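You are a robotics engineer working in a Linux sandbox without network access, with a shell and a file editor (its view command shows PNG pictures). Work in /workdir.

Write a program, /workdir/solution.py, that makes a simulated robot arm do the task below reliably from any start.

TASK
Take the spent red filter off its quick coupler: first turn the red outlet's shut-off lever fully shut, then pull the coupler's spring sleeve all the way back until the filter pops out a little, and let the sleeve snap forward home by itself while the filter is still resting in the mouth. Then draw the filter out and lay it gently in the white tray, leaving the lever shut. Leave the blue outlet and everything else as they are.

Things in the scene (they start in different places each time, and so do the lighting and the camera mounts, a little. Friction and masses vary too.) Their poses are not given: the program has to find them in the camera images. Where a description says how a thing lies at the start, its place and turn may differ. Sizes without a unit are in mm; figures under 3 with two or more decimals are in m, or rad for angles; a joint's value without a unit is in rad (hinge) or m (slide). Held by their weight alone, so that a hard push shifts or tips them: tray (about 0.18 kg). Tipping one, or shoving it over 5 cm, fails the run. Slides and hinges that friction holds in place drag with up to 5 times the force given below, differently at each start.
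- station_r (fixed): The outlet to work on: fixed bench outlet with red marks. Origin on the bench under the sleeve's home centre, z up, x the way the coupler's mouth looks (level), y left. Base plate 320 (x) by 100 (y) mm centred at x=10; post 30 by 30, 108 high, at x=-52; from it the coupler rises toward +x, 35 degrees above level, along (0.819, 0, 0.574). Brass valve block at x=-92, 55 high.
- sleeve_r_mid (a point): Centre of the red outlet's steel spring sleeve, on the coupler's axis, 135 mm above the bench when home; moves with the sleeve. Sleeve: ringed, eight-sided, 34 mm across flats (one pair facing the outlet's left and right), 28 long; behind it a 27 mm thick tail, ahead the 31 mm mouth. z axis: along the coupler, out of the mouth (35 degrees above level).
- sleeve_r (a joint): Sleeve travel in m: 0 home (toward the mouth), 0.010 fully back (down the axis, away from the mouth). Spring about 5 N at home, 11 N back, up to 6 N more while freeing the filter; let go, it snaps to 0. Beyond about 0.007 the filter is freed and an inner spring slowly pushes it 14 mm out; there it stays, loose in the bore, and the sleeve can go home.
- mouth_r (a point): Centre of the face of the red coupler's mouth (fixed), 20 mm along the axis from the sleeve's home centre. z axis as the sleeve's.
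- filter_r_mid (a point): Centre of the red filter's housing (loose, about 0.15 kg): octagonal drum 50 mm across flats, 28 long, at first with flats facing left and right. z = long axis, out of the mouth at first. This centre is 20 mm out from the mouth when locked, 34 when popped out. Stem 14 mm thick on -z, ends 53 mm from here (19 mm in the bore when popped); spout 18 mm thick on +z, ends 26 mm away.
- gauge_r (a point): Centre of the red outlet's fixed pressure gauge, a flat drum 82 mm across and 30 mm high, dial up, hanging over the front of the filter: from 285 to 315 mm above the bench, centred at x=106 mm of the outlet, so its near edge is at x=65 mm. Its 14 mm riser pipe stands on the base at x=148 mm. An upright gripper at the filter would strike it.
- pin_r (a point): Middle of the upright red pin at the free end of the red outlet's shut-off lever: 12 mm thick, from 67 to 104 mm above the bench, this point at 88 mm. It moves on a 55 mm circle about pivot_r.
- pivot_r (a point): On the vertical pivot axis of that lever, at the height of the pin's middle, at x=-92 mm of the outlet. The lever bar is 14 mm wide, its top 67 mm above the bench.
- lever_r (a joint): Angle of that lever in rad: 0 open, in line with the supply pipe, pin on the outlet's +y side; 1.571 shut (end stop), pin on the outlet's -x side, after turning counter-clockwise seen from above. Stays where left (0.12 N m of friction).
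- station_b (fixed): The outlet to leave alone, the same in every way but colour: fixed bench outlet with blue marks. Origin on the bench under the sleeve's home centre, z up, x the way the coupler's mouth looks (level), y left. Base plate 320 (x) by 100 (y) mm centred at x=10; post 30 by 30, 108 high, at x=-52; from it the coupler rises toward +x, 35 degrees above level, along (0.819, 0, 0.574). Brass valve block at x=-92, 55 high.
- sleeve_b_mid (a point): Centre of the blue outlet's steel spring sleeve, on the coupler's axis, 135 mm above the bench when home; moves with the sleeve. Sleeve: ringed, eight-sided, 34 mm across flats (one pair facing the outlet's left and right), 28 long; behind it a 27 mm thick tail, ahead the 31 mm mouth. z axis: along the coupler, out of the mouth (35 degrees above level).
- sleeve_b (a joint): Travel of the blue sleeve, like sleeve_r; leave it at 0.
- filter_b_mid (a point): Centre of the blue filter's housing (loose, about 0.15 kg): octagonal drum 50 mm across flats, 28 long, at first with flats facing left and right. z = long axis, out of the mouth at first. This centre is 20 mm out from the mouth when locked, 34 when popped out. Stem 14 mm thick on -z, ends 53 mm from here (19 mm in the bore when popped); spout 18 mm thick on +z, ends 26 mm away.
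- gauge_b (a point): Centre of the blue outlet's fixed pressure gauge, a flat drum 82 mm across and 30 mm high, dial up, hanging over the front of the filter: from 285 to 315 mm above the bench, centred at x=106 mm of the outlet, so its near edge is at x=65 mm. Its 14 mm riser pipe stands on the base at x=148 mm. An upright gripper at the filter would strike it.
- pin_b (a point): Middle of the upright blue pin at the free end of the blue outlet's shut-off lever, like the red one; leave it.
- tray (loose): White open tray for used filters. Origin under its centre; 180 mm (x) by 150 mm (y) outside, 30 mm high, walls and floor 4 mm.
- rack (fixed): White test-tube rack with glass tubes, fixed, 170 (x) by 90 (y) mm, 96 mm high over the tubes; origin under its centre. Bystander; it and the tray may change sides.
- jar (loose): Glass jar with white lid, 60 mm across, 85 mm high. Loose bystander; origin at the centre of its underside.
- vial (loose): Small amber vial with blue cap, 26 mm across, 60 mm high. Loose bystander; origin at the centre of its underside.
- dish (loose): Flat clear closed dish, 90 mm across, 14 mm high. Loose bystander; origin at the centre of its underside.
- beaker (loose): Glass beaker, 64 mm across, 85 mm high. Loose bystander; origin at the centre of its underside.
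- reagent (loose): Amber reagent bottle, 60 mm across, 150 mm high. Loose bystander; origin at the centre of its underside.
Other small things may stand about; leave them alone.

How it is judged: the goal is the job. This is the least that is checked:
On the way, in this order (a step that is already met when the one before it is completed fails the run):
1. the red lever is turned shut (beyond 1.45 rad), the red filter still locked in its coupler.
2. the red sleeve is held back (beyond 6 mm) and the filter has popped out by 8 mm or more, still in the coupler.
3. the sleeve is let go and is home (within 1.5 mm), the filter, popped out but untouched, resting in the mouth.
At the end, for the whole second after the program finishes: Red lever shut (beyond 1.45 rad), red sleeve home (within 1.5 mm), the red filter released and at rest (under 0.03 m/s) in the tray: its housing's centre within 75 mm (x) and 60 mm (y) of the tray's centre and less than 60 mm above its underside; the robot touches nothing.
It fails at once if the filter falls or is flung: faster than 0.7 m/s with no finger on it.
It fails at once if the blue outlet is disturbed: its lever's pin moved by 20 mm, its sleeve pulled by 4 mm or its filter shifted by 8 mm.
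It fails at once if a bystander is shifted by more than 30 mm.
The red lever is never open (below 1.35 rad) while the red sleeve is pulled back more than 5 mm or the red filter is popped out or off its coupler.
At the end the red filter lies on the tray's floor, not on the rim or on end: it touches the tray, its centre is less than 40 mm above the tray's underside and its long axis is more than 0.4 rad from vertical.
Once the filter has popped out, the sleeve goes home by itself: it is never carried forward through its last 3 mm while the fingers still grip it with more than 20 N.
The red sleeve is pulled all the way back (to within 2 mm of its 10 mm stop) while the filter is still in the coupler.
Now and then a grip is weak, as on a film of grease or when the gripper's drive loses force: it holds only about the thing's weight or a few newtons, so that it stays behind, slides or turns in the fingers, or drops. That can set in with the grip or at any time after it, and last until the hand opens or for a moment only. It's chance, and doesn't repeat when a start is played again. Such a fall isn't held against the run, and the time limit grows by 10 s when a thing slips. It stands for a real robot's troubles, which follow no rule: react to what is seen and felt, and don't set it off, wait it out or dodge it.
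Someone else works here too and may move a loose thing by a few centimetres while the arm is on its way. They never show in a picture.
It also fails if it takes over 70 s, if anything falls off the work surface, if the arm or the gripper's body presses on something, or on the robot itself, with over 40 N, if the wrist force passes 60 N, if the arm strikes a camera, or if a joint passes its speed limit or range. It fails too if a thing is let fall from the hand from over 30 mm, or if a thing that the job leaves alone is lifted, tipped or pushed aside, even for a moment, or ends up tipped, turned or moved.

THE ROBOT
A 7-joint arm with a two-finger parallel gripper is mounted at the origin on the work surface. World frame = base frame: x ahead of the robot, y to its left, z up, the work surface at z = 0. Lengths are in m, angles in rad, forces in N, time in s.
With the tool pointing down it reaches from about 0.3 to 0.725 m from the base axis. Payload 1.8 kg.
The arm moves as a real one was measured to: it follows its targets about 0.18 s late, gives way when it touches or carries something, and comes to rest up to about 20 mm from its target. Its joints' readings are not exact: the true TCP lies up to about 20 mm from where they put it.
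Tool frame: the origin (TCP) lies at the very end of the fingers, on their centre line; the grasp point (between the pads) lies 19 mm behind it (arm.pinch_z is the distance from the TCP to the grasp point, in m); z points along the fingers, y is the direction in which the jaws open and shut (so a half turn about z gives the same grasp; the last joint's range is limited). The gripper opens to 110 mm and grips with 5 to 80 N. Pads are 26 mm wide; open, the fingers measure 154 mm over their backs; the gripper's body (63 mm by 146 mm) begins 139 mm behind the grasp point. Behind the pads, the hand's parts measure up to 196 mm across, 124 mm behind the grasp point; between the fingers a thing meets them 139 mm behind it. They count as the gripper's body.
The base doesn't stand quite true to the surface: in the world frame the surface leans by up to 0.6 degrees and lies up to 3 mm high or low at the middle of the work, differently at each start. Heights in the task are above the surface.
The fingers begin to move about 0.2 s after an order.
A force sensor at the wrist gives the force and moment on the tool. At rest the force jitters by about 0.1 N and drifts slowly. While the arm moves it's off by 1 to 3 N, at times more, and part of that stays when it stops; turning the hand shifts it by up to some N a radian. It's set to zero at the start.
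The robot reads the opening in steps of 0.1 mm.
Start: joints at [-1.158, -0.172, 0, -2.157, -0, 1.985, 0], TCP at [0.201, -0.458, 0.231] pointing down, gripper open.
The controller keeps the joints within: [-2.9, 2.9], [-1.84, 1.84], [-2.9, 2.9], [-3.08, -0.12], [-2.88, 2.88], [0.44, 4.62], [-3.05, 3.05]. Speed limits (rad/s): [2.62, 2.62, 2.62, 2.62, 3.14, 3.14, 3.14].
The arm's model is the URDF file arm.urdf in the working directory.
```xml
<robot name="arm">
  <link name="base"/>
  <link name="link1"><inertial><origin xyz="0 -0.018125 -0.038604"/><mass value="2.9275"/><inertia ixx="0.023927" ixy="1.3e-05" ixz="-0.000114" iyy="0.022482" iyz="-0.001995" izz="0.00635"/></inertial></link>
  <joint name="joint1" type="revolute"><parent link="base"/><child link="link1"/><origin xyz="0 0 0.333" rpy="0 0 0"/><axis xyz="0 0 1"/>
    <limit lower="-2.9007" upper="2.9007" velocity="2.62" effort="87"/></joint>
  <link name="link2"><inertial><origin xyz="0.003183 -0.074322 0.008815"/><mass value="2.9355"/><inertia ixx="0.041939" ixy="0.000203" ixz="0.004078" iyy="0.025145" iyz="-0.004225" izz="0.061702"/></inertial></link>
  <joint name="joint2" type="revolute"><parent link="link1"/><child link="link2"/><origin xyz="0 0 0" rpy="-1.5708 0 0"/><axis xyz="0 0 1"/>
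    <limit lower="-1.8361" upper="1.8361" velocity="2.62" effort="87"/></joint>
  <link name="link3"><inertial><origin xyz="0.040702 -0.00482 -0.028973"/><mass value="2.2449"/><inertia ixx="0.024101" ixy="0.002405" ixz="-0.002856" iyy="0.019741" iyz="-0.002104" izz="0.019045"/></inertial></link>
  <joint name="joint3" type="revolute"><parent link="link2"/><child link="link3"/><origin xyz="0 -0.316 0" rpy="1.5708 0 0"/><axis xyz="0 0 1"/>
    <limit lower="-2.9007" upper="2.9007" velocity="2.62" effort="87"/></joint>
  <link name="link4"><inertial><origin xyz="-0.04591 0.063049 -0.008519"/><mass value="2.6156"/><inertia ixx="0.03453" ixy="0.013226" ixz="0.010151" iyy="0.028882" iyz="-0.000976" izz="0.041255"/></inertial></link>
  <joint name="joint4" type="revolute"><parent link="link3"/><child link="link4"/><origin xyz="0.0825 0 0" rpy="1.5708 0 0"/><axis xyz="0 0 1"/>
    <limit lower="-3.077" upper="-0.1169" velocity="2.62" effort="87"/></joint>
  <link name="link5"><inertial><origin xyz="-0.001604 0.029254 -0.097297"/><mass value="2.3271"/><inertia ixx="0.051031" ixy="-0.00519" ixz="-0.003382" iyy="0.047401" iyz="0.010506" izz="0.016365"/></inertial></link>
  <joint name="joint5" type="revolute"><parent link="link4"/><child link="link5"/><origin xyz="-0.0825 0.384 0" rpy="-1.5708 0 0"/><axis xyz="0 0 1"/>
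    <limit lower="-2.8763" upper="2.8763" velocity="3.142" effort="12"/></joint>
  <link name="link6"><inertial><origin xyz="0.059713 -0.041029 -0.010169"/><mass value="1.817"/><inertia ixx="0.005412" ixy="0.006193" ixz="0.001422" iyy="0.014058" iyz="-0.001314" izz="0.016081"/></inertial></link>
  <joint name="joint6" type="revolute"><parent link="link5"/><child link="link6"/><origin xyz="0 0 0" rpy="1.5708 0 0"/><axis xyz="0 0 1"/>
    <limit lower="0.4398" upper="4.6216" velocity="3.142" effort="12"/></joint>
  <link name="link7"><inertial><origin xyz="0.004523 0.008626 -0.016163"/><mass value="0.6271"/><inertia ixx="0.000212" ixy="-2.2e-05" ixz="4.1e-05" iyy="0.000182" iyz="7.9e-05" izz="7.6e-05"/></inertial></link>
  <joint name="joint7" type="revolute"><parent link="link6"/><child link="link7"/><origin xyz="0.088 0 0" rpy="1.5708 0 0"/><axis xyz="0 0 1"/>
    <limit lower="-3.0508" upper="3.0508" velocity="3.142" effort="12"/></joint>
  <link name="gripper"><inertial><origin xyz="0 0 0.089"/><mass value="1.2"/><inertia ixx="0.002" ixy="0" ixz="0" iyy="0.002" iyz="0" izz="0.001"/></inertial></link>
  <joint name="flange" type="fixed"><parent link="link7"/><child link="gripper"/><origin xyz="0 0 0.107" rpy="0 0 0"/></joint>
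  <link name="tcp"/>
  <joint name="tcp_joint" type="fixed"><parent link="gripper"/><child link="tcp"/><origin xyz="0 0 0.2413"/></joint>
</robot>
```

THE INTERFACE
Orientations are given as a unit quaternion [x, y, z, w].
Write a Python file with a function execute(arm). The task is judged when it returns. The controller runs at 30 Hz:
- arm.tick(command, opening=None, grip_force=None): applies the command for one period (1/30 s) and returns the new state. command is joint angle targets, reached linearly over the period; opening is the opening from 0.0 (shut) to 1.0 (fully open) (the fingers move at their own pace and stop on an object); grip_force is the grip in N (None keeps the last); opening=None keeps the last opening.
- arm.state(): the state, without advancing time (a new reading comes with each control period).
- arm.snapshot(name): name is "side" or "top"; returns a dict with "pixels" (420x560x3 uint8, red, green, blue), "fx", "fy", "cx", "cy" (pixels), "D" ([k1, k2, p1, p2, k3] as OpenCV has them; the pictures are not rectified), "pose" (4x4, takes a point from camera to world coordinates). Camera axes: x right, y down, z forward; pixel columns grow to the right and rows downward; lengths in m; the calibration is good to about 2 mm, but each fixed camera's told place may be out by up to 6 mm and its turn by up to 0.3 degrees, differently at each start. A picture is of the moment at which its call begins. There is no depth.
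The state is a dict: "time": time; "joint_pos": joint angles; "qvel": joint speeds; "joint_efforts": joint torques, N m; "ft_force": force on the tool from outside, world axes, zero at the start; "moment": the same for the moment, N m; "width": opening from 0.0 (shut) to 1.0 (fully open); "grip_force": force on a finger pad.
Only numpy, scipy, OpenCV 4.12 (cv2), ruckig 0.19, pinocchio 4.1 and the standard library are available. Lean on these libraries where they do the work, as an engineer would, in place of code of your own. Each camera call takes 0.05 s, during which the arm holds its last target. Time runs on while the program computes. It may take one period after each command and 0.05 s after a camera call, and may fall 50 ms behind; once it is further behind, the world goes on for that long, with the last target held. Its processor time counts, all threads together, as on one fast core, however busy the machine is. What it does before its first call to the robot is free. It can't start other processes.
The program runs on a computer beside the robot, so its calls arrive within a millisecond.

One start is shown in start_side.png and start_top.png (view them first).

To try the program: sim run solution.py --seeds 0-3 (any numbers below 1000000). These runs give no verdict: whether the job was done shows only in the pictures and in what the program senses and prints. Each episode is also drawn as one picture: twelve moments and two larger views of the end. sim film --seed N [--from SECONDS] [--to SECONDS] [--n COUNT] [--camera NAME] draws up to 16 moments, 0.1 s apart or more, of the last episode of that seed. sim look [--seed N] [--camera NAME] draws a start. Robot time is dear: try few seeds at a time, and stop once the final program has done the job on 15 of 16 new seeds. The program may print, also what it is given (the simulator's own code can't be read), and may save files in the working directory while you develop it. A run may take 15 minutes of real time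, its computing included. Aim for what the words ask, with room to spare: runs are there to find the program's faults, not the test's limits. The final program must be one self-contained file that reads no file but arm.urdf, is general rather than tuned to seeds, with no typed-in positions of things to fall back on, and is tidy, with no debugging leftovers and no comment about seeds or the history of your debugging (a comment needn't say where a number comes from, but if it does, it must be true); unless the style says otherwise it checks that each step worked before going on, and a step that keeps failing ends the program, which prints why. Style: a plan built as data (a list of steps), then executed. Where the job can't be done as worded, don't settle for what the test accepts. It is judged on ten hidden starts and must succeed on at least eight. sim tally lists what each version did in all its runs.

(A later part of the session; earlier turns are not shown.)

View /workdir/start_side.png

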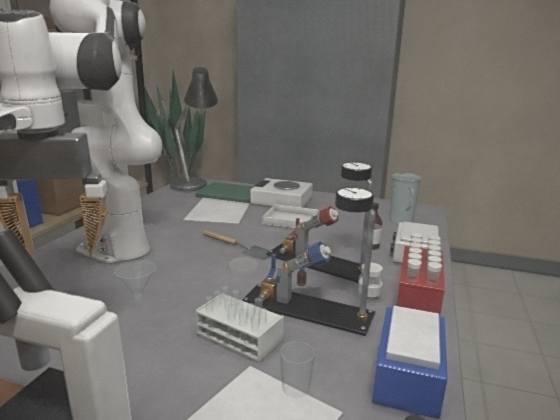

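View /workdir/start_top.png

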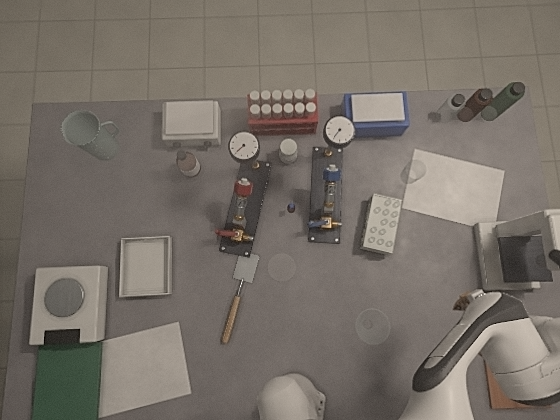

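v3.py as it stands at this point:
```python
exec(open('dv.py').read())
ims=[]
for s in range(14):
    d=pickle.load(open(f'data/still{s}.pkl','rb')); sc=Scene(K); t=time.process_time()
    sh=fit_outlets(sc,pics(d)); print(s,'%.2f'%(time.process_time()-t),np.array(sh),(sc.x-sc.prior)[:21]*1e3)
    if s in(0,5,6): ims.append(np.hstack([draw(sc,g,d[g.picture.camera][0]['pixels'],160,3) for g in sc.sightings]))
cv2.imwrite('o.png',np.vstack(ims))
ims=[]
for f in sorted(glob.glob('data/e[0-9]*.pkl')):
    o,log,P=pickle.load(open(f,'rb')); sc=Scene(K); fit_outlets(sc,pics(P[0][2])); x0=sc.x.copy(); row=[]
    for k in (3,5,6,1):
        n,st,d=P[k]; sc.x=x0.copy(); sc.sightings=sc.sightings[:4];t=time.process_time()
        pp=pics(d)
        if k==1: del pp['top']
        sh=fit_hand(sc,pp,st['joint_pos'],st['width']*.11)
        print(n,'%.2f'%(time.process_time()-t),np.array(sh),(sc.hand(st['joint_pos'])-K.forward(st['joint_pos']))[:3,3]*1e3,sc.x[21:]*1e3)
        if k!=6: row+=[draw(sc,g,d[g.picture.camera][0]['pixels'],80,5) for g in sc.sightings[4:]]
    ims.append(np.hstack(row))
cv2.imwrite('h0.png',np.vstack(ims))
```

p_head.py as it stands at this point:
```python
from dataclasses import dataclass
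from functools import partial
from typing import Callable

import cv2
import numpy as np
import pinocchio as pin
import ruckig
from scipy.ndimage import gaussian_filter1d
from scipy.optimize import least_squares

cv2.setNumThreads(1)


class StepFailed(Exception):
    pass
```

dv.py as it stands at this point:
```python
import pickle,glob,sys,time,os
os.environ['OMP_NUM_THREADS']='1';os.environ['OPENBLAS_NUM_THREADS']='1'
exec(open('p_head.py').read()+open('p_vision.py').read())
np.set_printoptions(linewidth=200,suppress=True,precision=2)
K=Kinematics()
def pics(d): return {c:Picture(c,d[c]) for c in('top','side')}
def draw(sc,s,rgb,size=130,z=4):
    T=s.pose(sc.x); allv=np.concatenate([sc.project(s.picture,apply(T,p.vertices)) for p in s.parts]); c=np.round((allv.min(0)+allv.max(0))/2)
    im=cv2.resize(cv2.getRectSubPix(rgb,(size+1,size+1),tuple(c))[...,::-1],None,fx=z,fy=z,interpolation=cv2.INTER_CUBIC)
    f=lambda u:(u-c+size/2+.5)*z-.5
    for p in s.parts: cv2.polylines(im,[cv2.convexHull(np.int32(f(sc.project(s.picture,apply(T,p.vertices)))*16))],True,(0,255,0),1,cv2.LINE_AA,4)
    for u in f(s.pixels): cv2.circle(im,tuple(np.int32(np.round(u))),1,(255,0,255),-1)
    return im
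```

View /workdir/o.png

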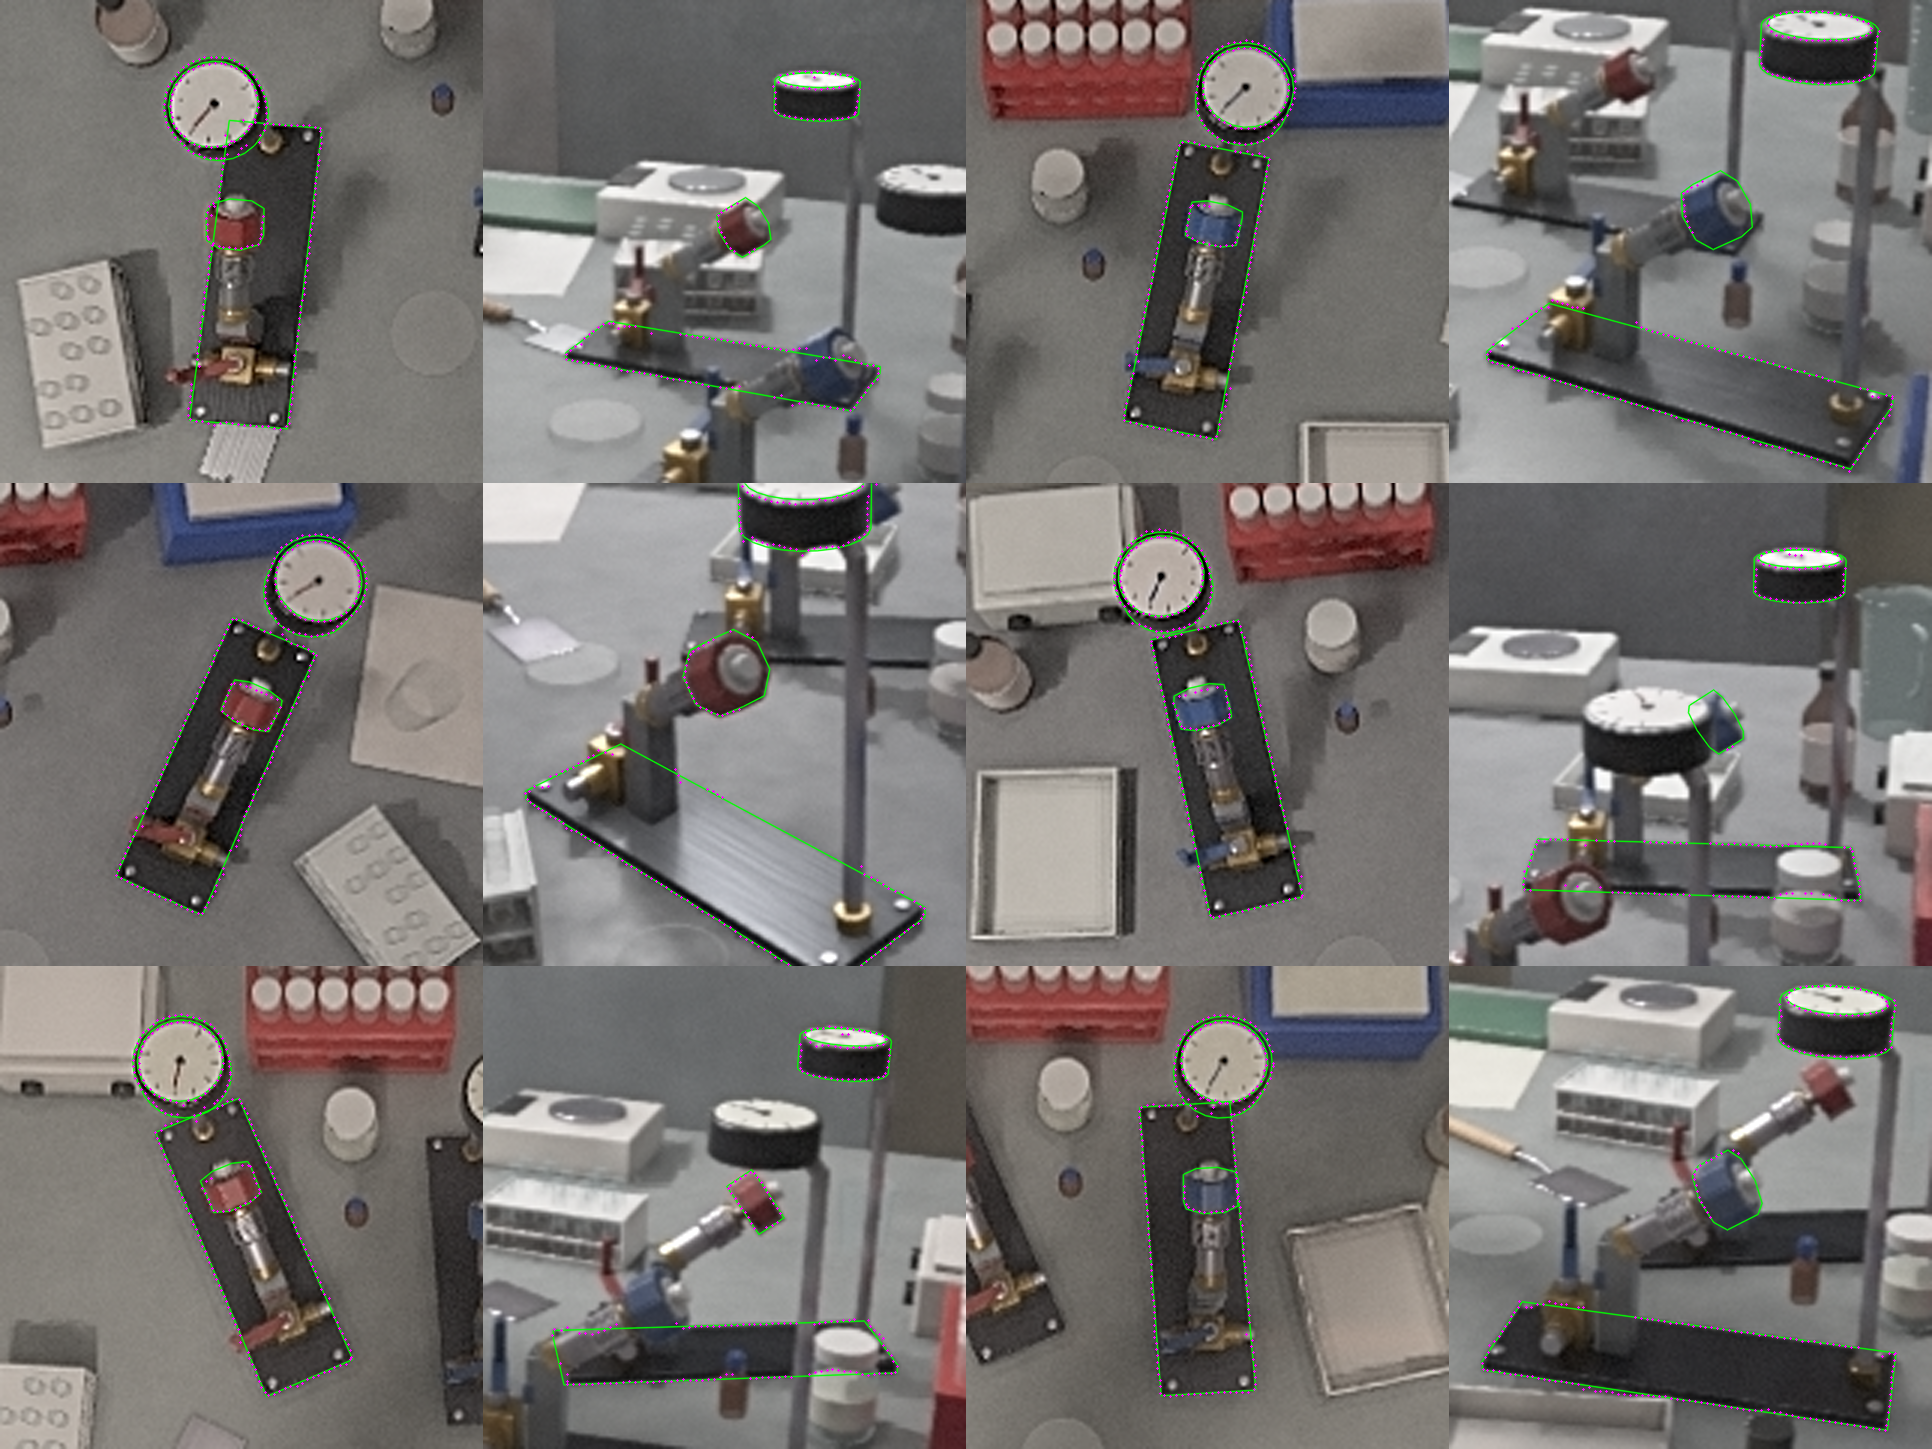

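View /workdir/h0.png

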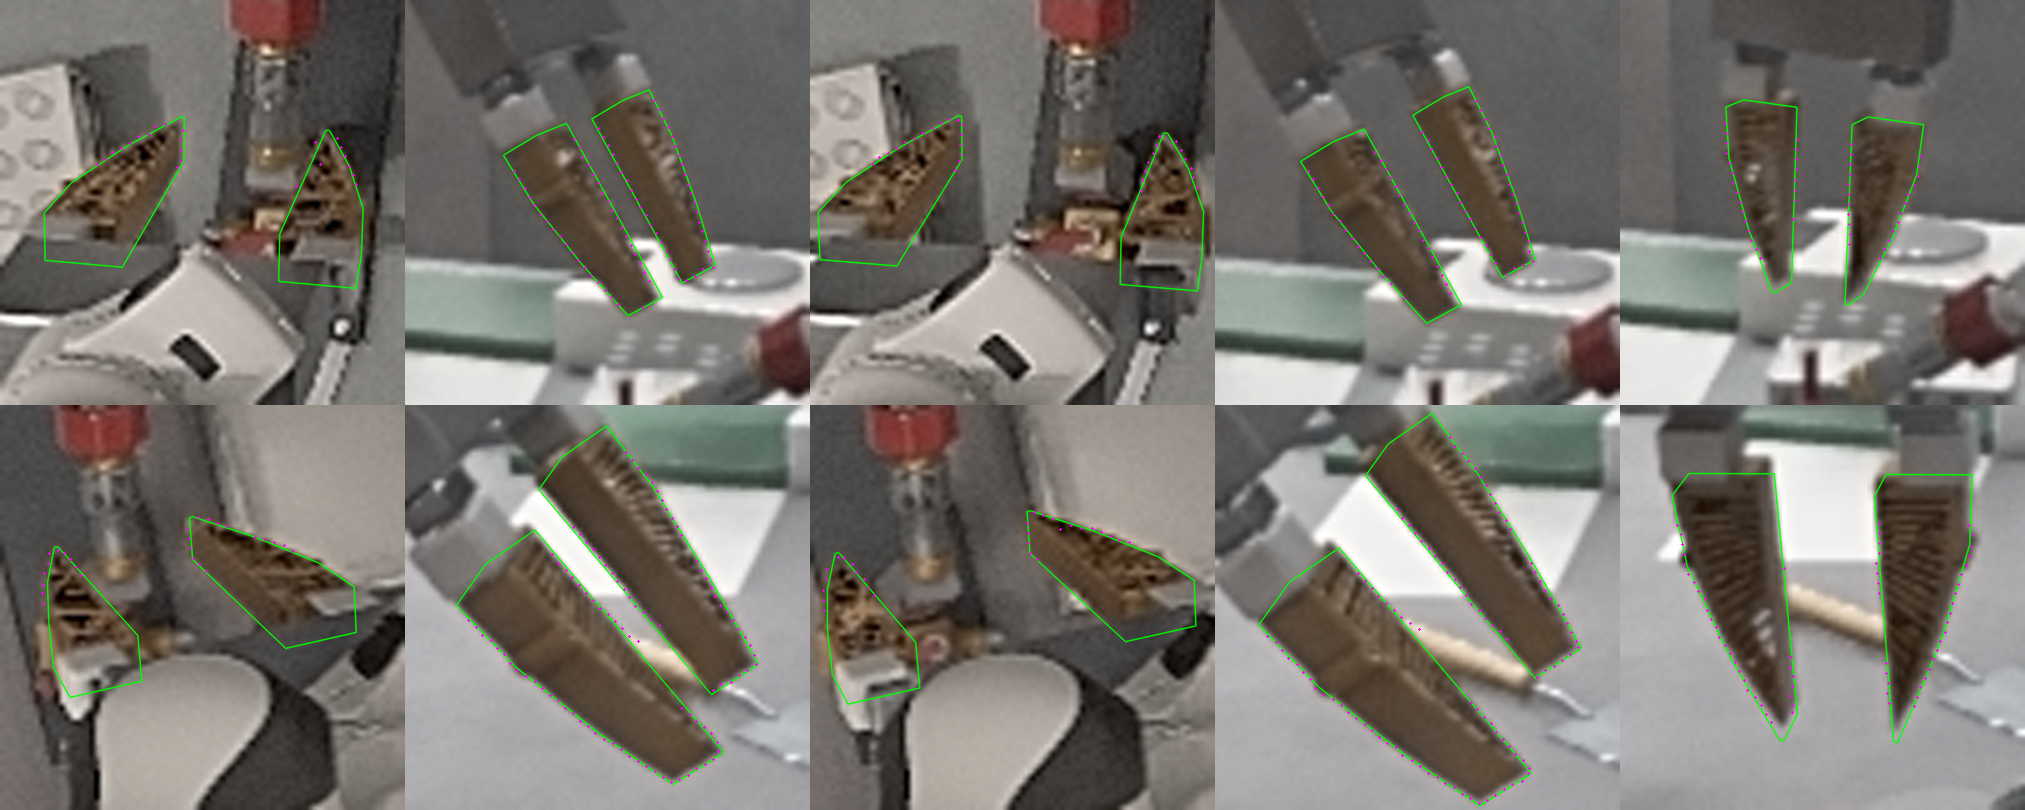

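```bash
cd /workdir; cat > p_find.py <<'E'


def tray_scores(scene, picture, yaws, centre, span):
    """How well a thin bright rim of the tray's size shows, for each yaw and each place of a grid turned by it."""
    step = 0.002
    half = np.round((TRAY_SIZE[:2] / 2 - TRAY_WALL / 2) / step).astype(int)
    ticks = np.arange(-span - 0.1, span + 0.1, step)
    margin = int(0.1 / step)
    grid = plan_grid(ticks, ticks, TRAY_SIZE[2])
    for yaw in yaws:
        T = scene.bench() @ frame((*centre, 0), (0, 0, yaw))
        coarse = scene.project(picture, apply(T, grid[::8, ::8])).astype(np.float32)
        uv = cv2.warpAffine(coarse, np.eye(2, 3) * 8, grid.shape[:2], borderMode=cv2.BORDER_REPLICATE)
        plan = sample(picture.log_light, uv)
        total = 0
        for axis in (0, 1):
            ridge = plan - np.maximum(np.roll(plan, 2, axis), np.roll(plan, -2, axis))
            side = uniform_filter1d(np.clip(ridge, -0.02, 0.08) / 0.08, 2 * half[1 - axis], 1 - axis)
            side = np.sqrt(np.maximum(side, 0))
            total = total + (np.roll(side, half[axis], axis) + np.roll(side, -half[axis], axis)) / 4
        inner = total[margin:-margin, margin:-margin]
        i, j = np.unravel_index(inner.argmax(), inner.shape)
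        yield inner[i, j], T @ frame((ticks[margin + i], ticks[margin + j], 0))


def find_tray(scene, top, near=None):
    """The tray's pose and how clearly it shows; searched over the whole reach, or close to an earlier pose."""
    if near is None:
        found = tray_scores(scene, top, np.arange(-np.pi / 2, np.pi / 2, 0.05), (0.5, 0), 0.5)
        near = max(found, key=lambda f: f[0])[1]
    found = tray_scores(scene, top, heading(near) + np.arange(-0.4, 0.41, 0.02), near[:2, 3], 0.07)
    score, T = max(found, key=lambda f: f[0])
    return T, score


def redness(picture):
    return np.clip((picture.red - 8) / 14, 0, 1)


def find_lever(scene, pictures):
    """The red lever's angle and how clearly it shows."""
    angles = np.arange(-0.1, 1.65, 0.02)
    score = 0
    for picture in pictures.values():
        points = [[pin_point(a, z) for z in np.linspace(0.07, 0.1, 6)]
                  + list(np.linspace(PIVOT + (0, 0, 0.067), pin_point(a, 0.067), 9)[3:]) for a in angles]
        uv = scene.project(picture, apply(scene.outlet(), points))
        score = score + np.clip(sample(picture.red, uv) / 40, 0, 1).mean(1) / len(pictures)
    score = gaussian_filter1d(score, 3)
    return angles[score.argmax()], score.max()


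def best_housing_pose(scene, pictures, poses, covers=()):
    """Which of some poses best lays the filter's housing on red pixels, and the red share of it there.

    Pixels that `covers` (convex bodies) may hide are left out."""
    corners = np.array([apply(T, HOUSING) for T in poses])
    gain, red_area, area = np.zeros((3, len(poses)))
    for picture in pictures:
        uv = scene.project(picture, corners)
        low = np.floor(uv.min((0, 1))) - 2
        size = (uv.max((0, 1)) + 3 - low).astype(int)
        red = cv2.getRectSubPix(redness(picture), tuple(int(s) for s in size), tuple(low + (size - 1) / 2))
        shown = 1 - silhouette(red.shape, [scene.project(picture, c) - low for c in covers])
        for i, outline in enumerate(uv):
            mask = silhouette(red.shape, [outline - low]) * shown
            red_area[i] += np.vdot(mask, red)
            area[i] += mask.sum()
    best = np.argmax(red_area - 0.4 * area)
    return best, red_area[best] / max(area[best], 20)


def find_loose_filter(scene, top, first_top):
    """Pose of the filter lying on the bench (z along it, x down), from the red that is new in the top picture."""
    step = 0.003
    grid = apply(scene.bench(), plan_grid(np.arange(0.1, 0.9, step), np.arange(-0.7, 0.7, step), 0.04))
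    fresh = np.clip(redness(top) - cv2.dilate(redness(first_top), np.ones((3, 3))), 0, 1)
    local = apply(np.linalg.inv(scene.outlet()), grid)
    lever = scene.project(top, apply(scene.outlet(), box((-0.157, -0.092), (-0.01, 0.01), (0.06, 0.105))))
    fresh *= 1 - silhouette(fresh.shape, [lever])
    blobs = cv2.GaussianBlur(sample(fresh, scene.project(top, grid)), (0, 0), 4)
    i, j = np.unravel_index(blobs.argmax(), blobs.shape)
    if blobs[i, j] < 0.3:
        return None
    on_plate = abs(local[i, j, 0] - 0.01) < 0.16 and abs(local[i, j, 1]) < 0.05
    T = frame(grid[i, j] - (0, 0, 0.015 - 0.008 * on_plate))
    for shift, turns in ((0.004, np.arange(-8, 8) * np.pi / 16), (0.0015, np.arange(-4, 5) * 0.04)):
        poses = [displaced(T, np.array([dx, dy, 0, 0, 0, turn])) for turn in turns
                 for dx in np.arange(-2, 3) * shift for dy in np.arange(-2, 3) * shift]
        best, share = best_housing_pose(scene, [top], [p @ LYING for p in poses])
        T = poses[best]
    return T @ LYING if share > 0.5 else None
E
sed -i 's/^from scipy.ndimage import gaussian_filter1d/&, uniform_filter1d/' p_head.py
sed -i 's/^PIVOT, LEVER_RADIUS.*/&\nLYING = frame(rotvec=(0, np.pi \/ 2, 0))\nTRAY_SIZE, TRAY_WALL = np.array([0.18, 0.15, 0.03]), 0.004/' p_vision.py
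sed -i "s/open('p_vision.py').read())/open('p_vision.py').read()+open('p_find.py').read())/" dv.py
cat > v4.py <<'E'
exec(open('dv.py').read())
ims=[]
for s in range(14):
    d=pickle.load(open(f'data/still{s}.pkl','rb')); sc=Scene(K); P=pics(d)
    fit_outlets(sc,P); t=time.process_time(); T,score=find_tray(sc,P['top']); t=time.process_time()-t
    al=list(tray_scores(sc,P['top'],np.arange(-1.57,1.57,.05),(.5,0),.5)); other=max(a for a,U in al if np.linalg.norm((U-T)[:3,3])>.1)
    ss=np.arange(.03,.09,.001); b,sh=best_housing_pose(sc,P.values(),[sc.outlet()@COUPLER@frame((0,0,x)) for x in ss])
    print(s,'%.2f'%t,T[:2,3],round(heading(T),2),'score',np.array([score,other]),'lever',np.array(find_lever(sc,P)),np.array(find_lever(sc,{'a':P['top']})),'filt',round(ss[b],4),round(sh,2))
    im=d['top'][0]['pixels'][...,::-1].copy()
    cv2.polylines(im,[cv2.convexHull(np.int32(sc.project(P['top'],apply(T,box((-.09,.09),(-.075,.075),(.03,))))))],True,(0,255,0))
    ims.append(im[110:350,80:480])
ims+=[ims[0]*0]*2
cv2.imwrite('o.png',np.vstack([np.hstack(ims[i:i+4]) for i in range(0,16,4)]))
E
python3 v4.py
```

View /workdir/o.png

```text
0 1.01 [ 0.38 -0.29] -0.04 score [0.98 0.52] lever [0.34 0.6 ] [0.34 0.76] filt 0.038 0.67
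1 0.58 [ 0.56 -0.42] 0.15 score [0.86 0.54] lever [0.28 0.69] [0.28 0.8 ] filt 0.038 0.71
2 1.00 [ 0.45 -0.4 ] -0.09 score [0.89 0.56] lever [0.32 0.54] [0.32 0.91] filt 0.038 0.73
3 1.52 [0.59 0.38] -0.3 score [0.94 0.4 ] lever [0.22 0.8 ] [0.2  0.92] filt 0.039 0.76
4 1.34 [ 0.52 -0.4 ] 0.11 score [0.72 0.58] lever [0.2  0.63] [0.18 0.89] filt 0.038 0.68
5 1.26 [0.54 0.33] -0.07 score [0.89 0.52] lever [0.28 0.51] [0.3  0.87] filt 0.038 0.64
6 1.54 [ 0.54 -0.33] 0.21 score [0.78 0.4 ] lever [0.12 0.79] [0.12 0.89] filt 0.039 0.82
7 1.31 [0.52 0.26] -0.17 score [0.98 0.38] lever [0.18 0.62] [0.16 0.92] filt 0.039 0.78
8 1.27 [0.38 0.28] 0.23 score [0.91 0.54] lever [0.08 0.71] [0.06 0.9 ] filt 0.037 0.78
9 0.93 [ 0.48 -0.42] -0.14 score [0.88 0.48] lever [0.36 0.64] [0.34 0.94] filt 0.037 0.65
10 1.15 [ 0.42 -0.38] -0.17 score [0.9  0.45] lever [0.14 0.58] [0.12 0.84] filt 0.038 0.52
11 1.19 [0.43 0.39] -0.24 score [0.88 0.61] lever [0.1  0.76] [0.08 0.87] filt 0.038 0.72
12 1.08 [0.48 0.42] 0.1 score [0.91 0.55] lever [0.32 0.6 ] [0.3  0.95] filt 0.04 0.82
13 1.34 [0.53 0.35] -0.15 score [0.86 0.52] lever [0.36 0.43] [0.34 0.7 ] filt 0.039 0.65
```

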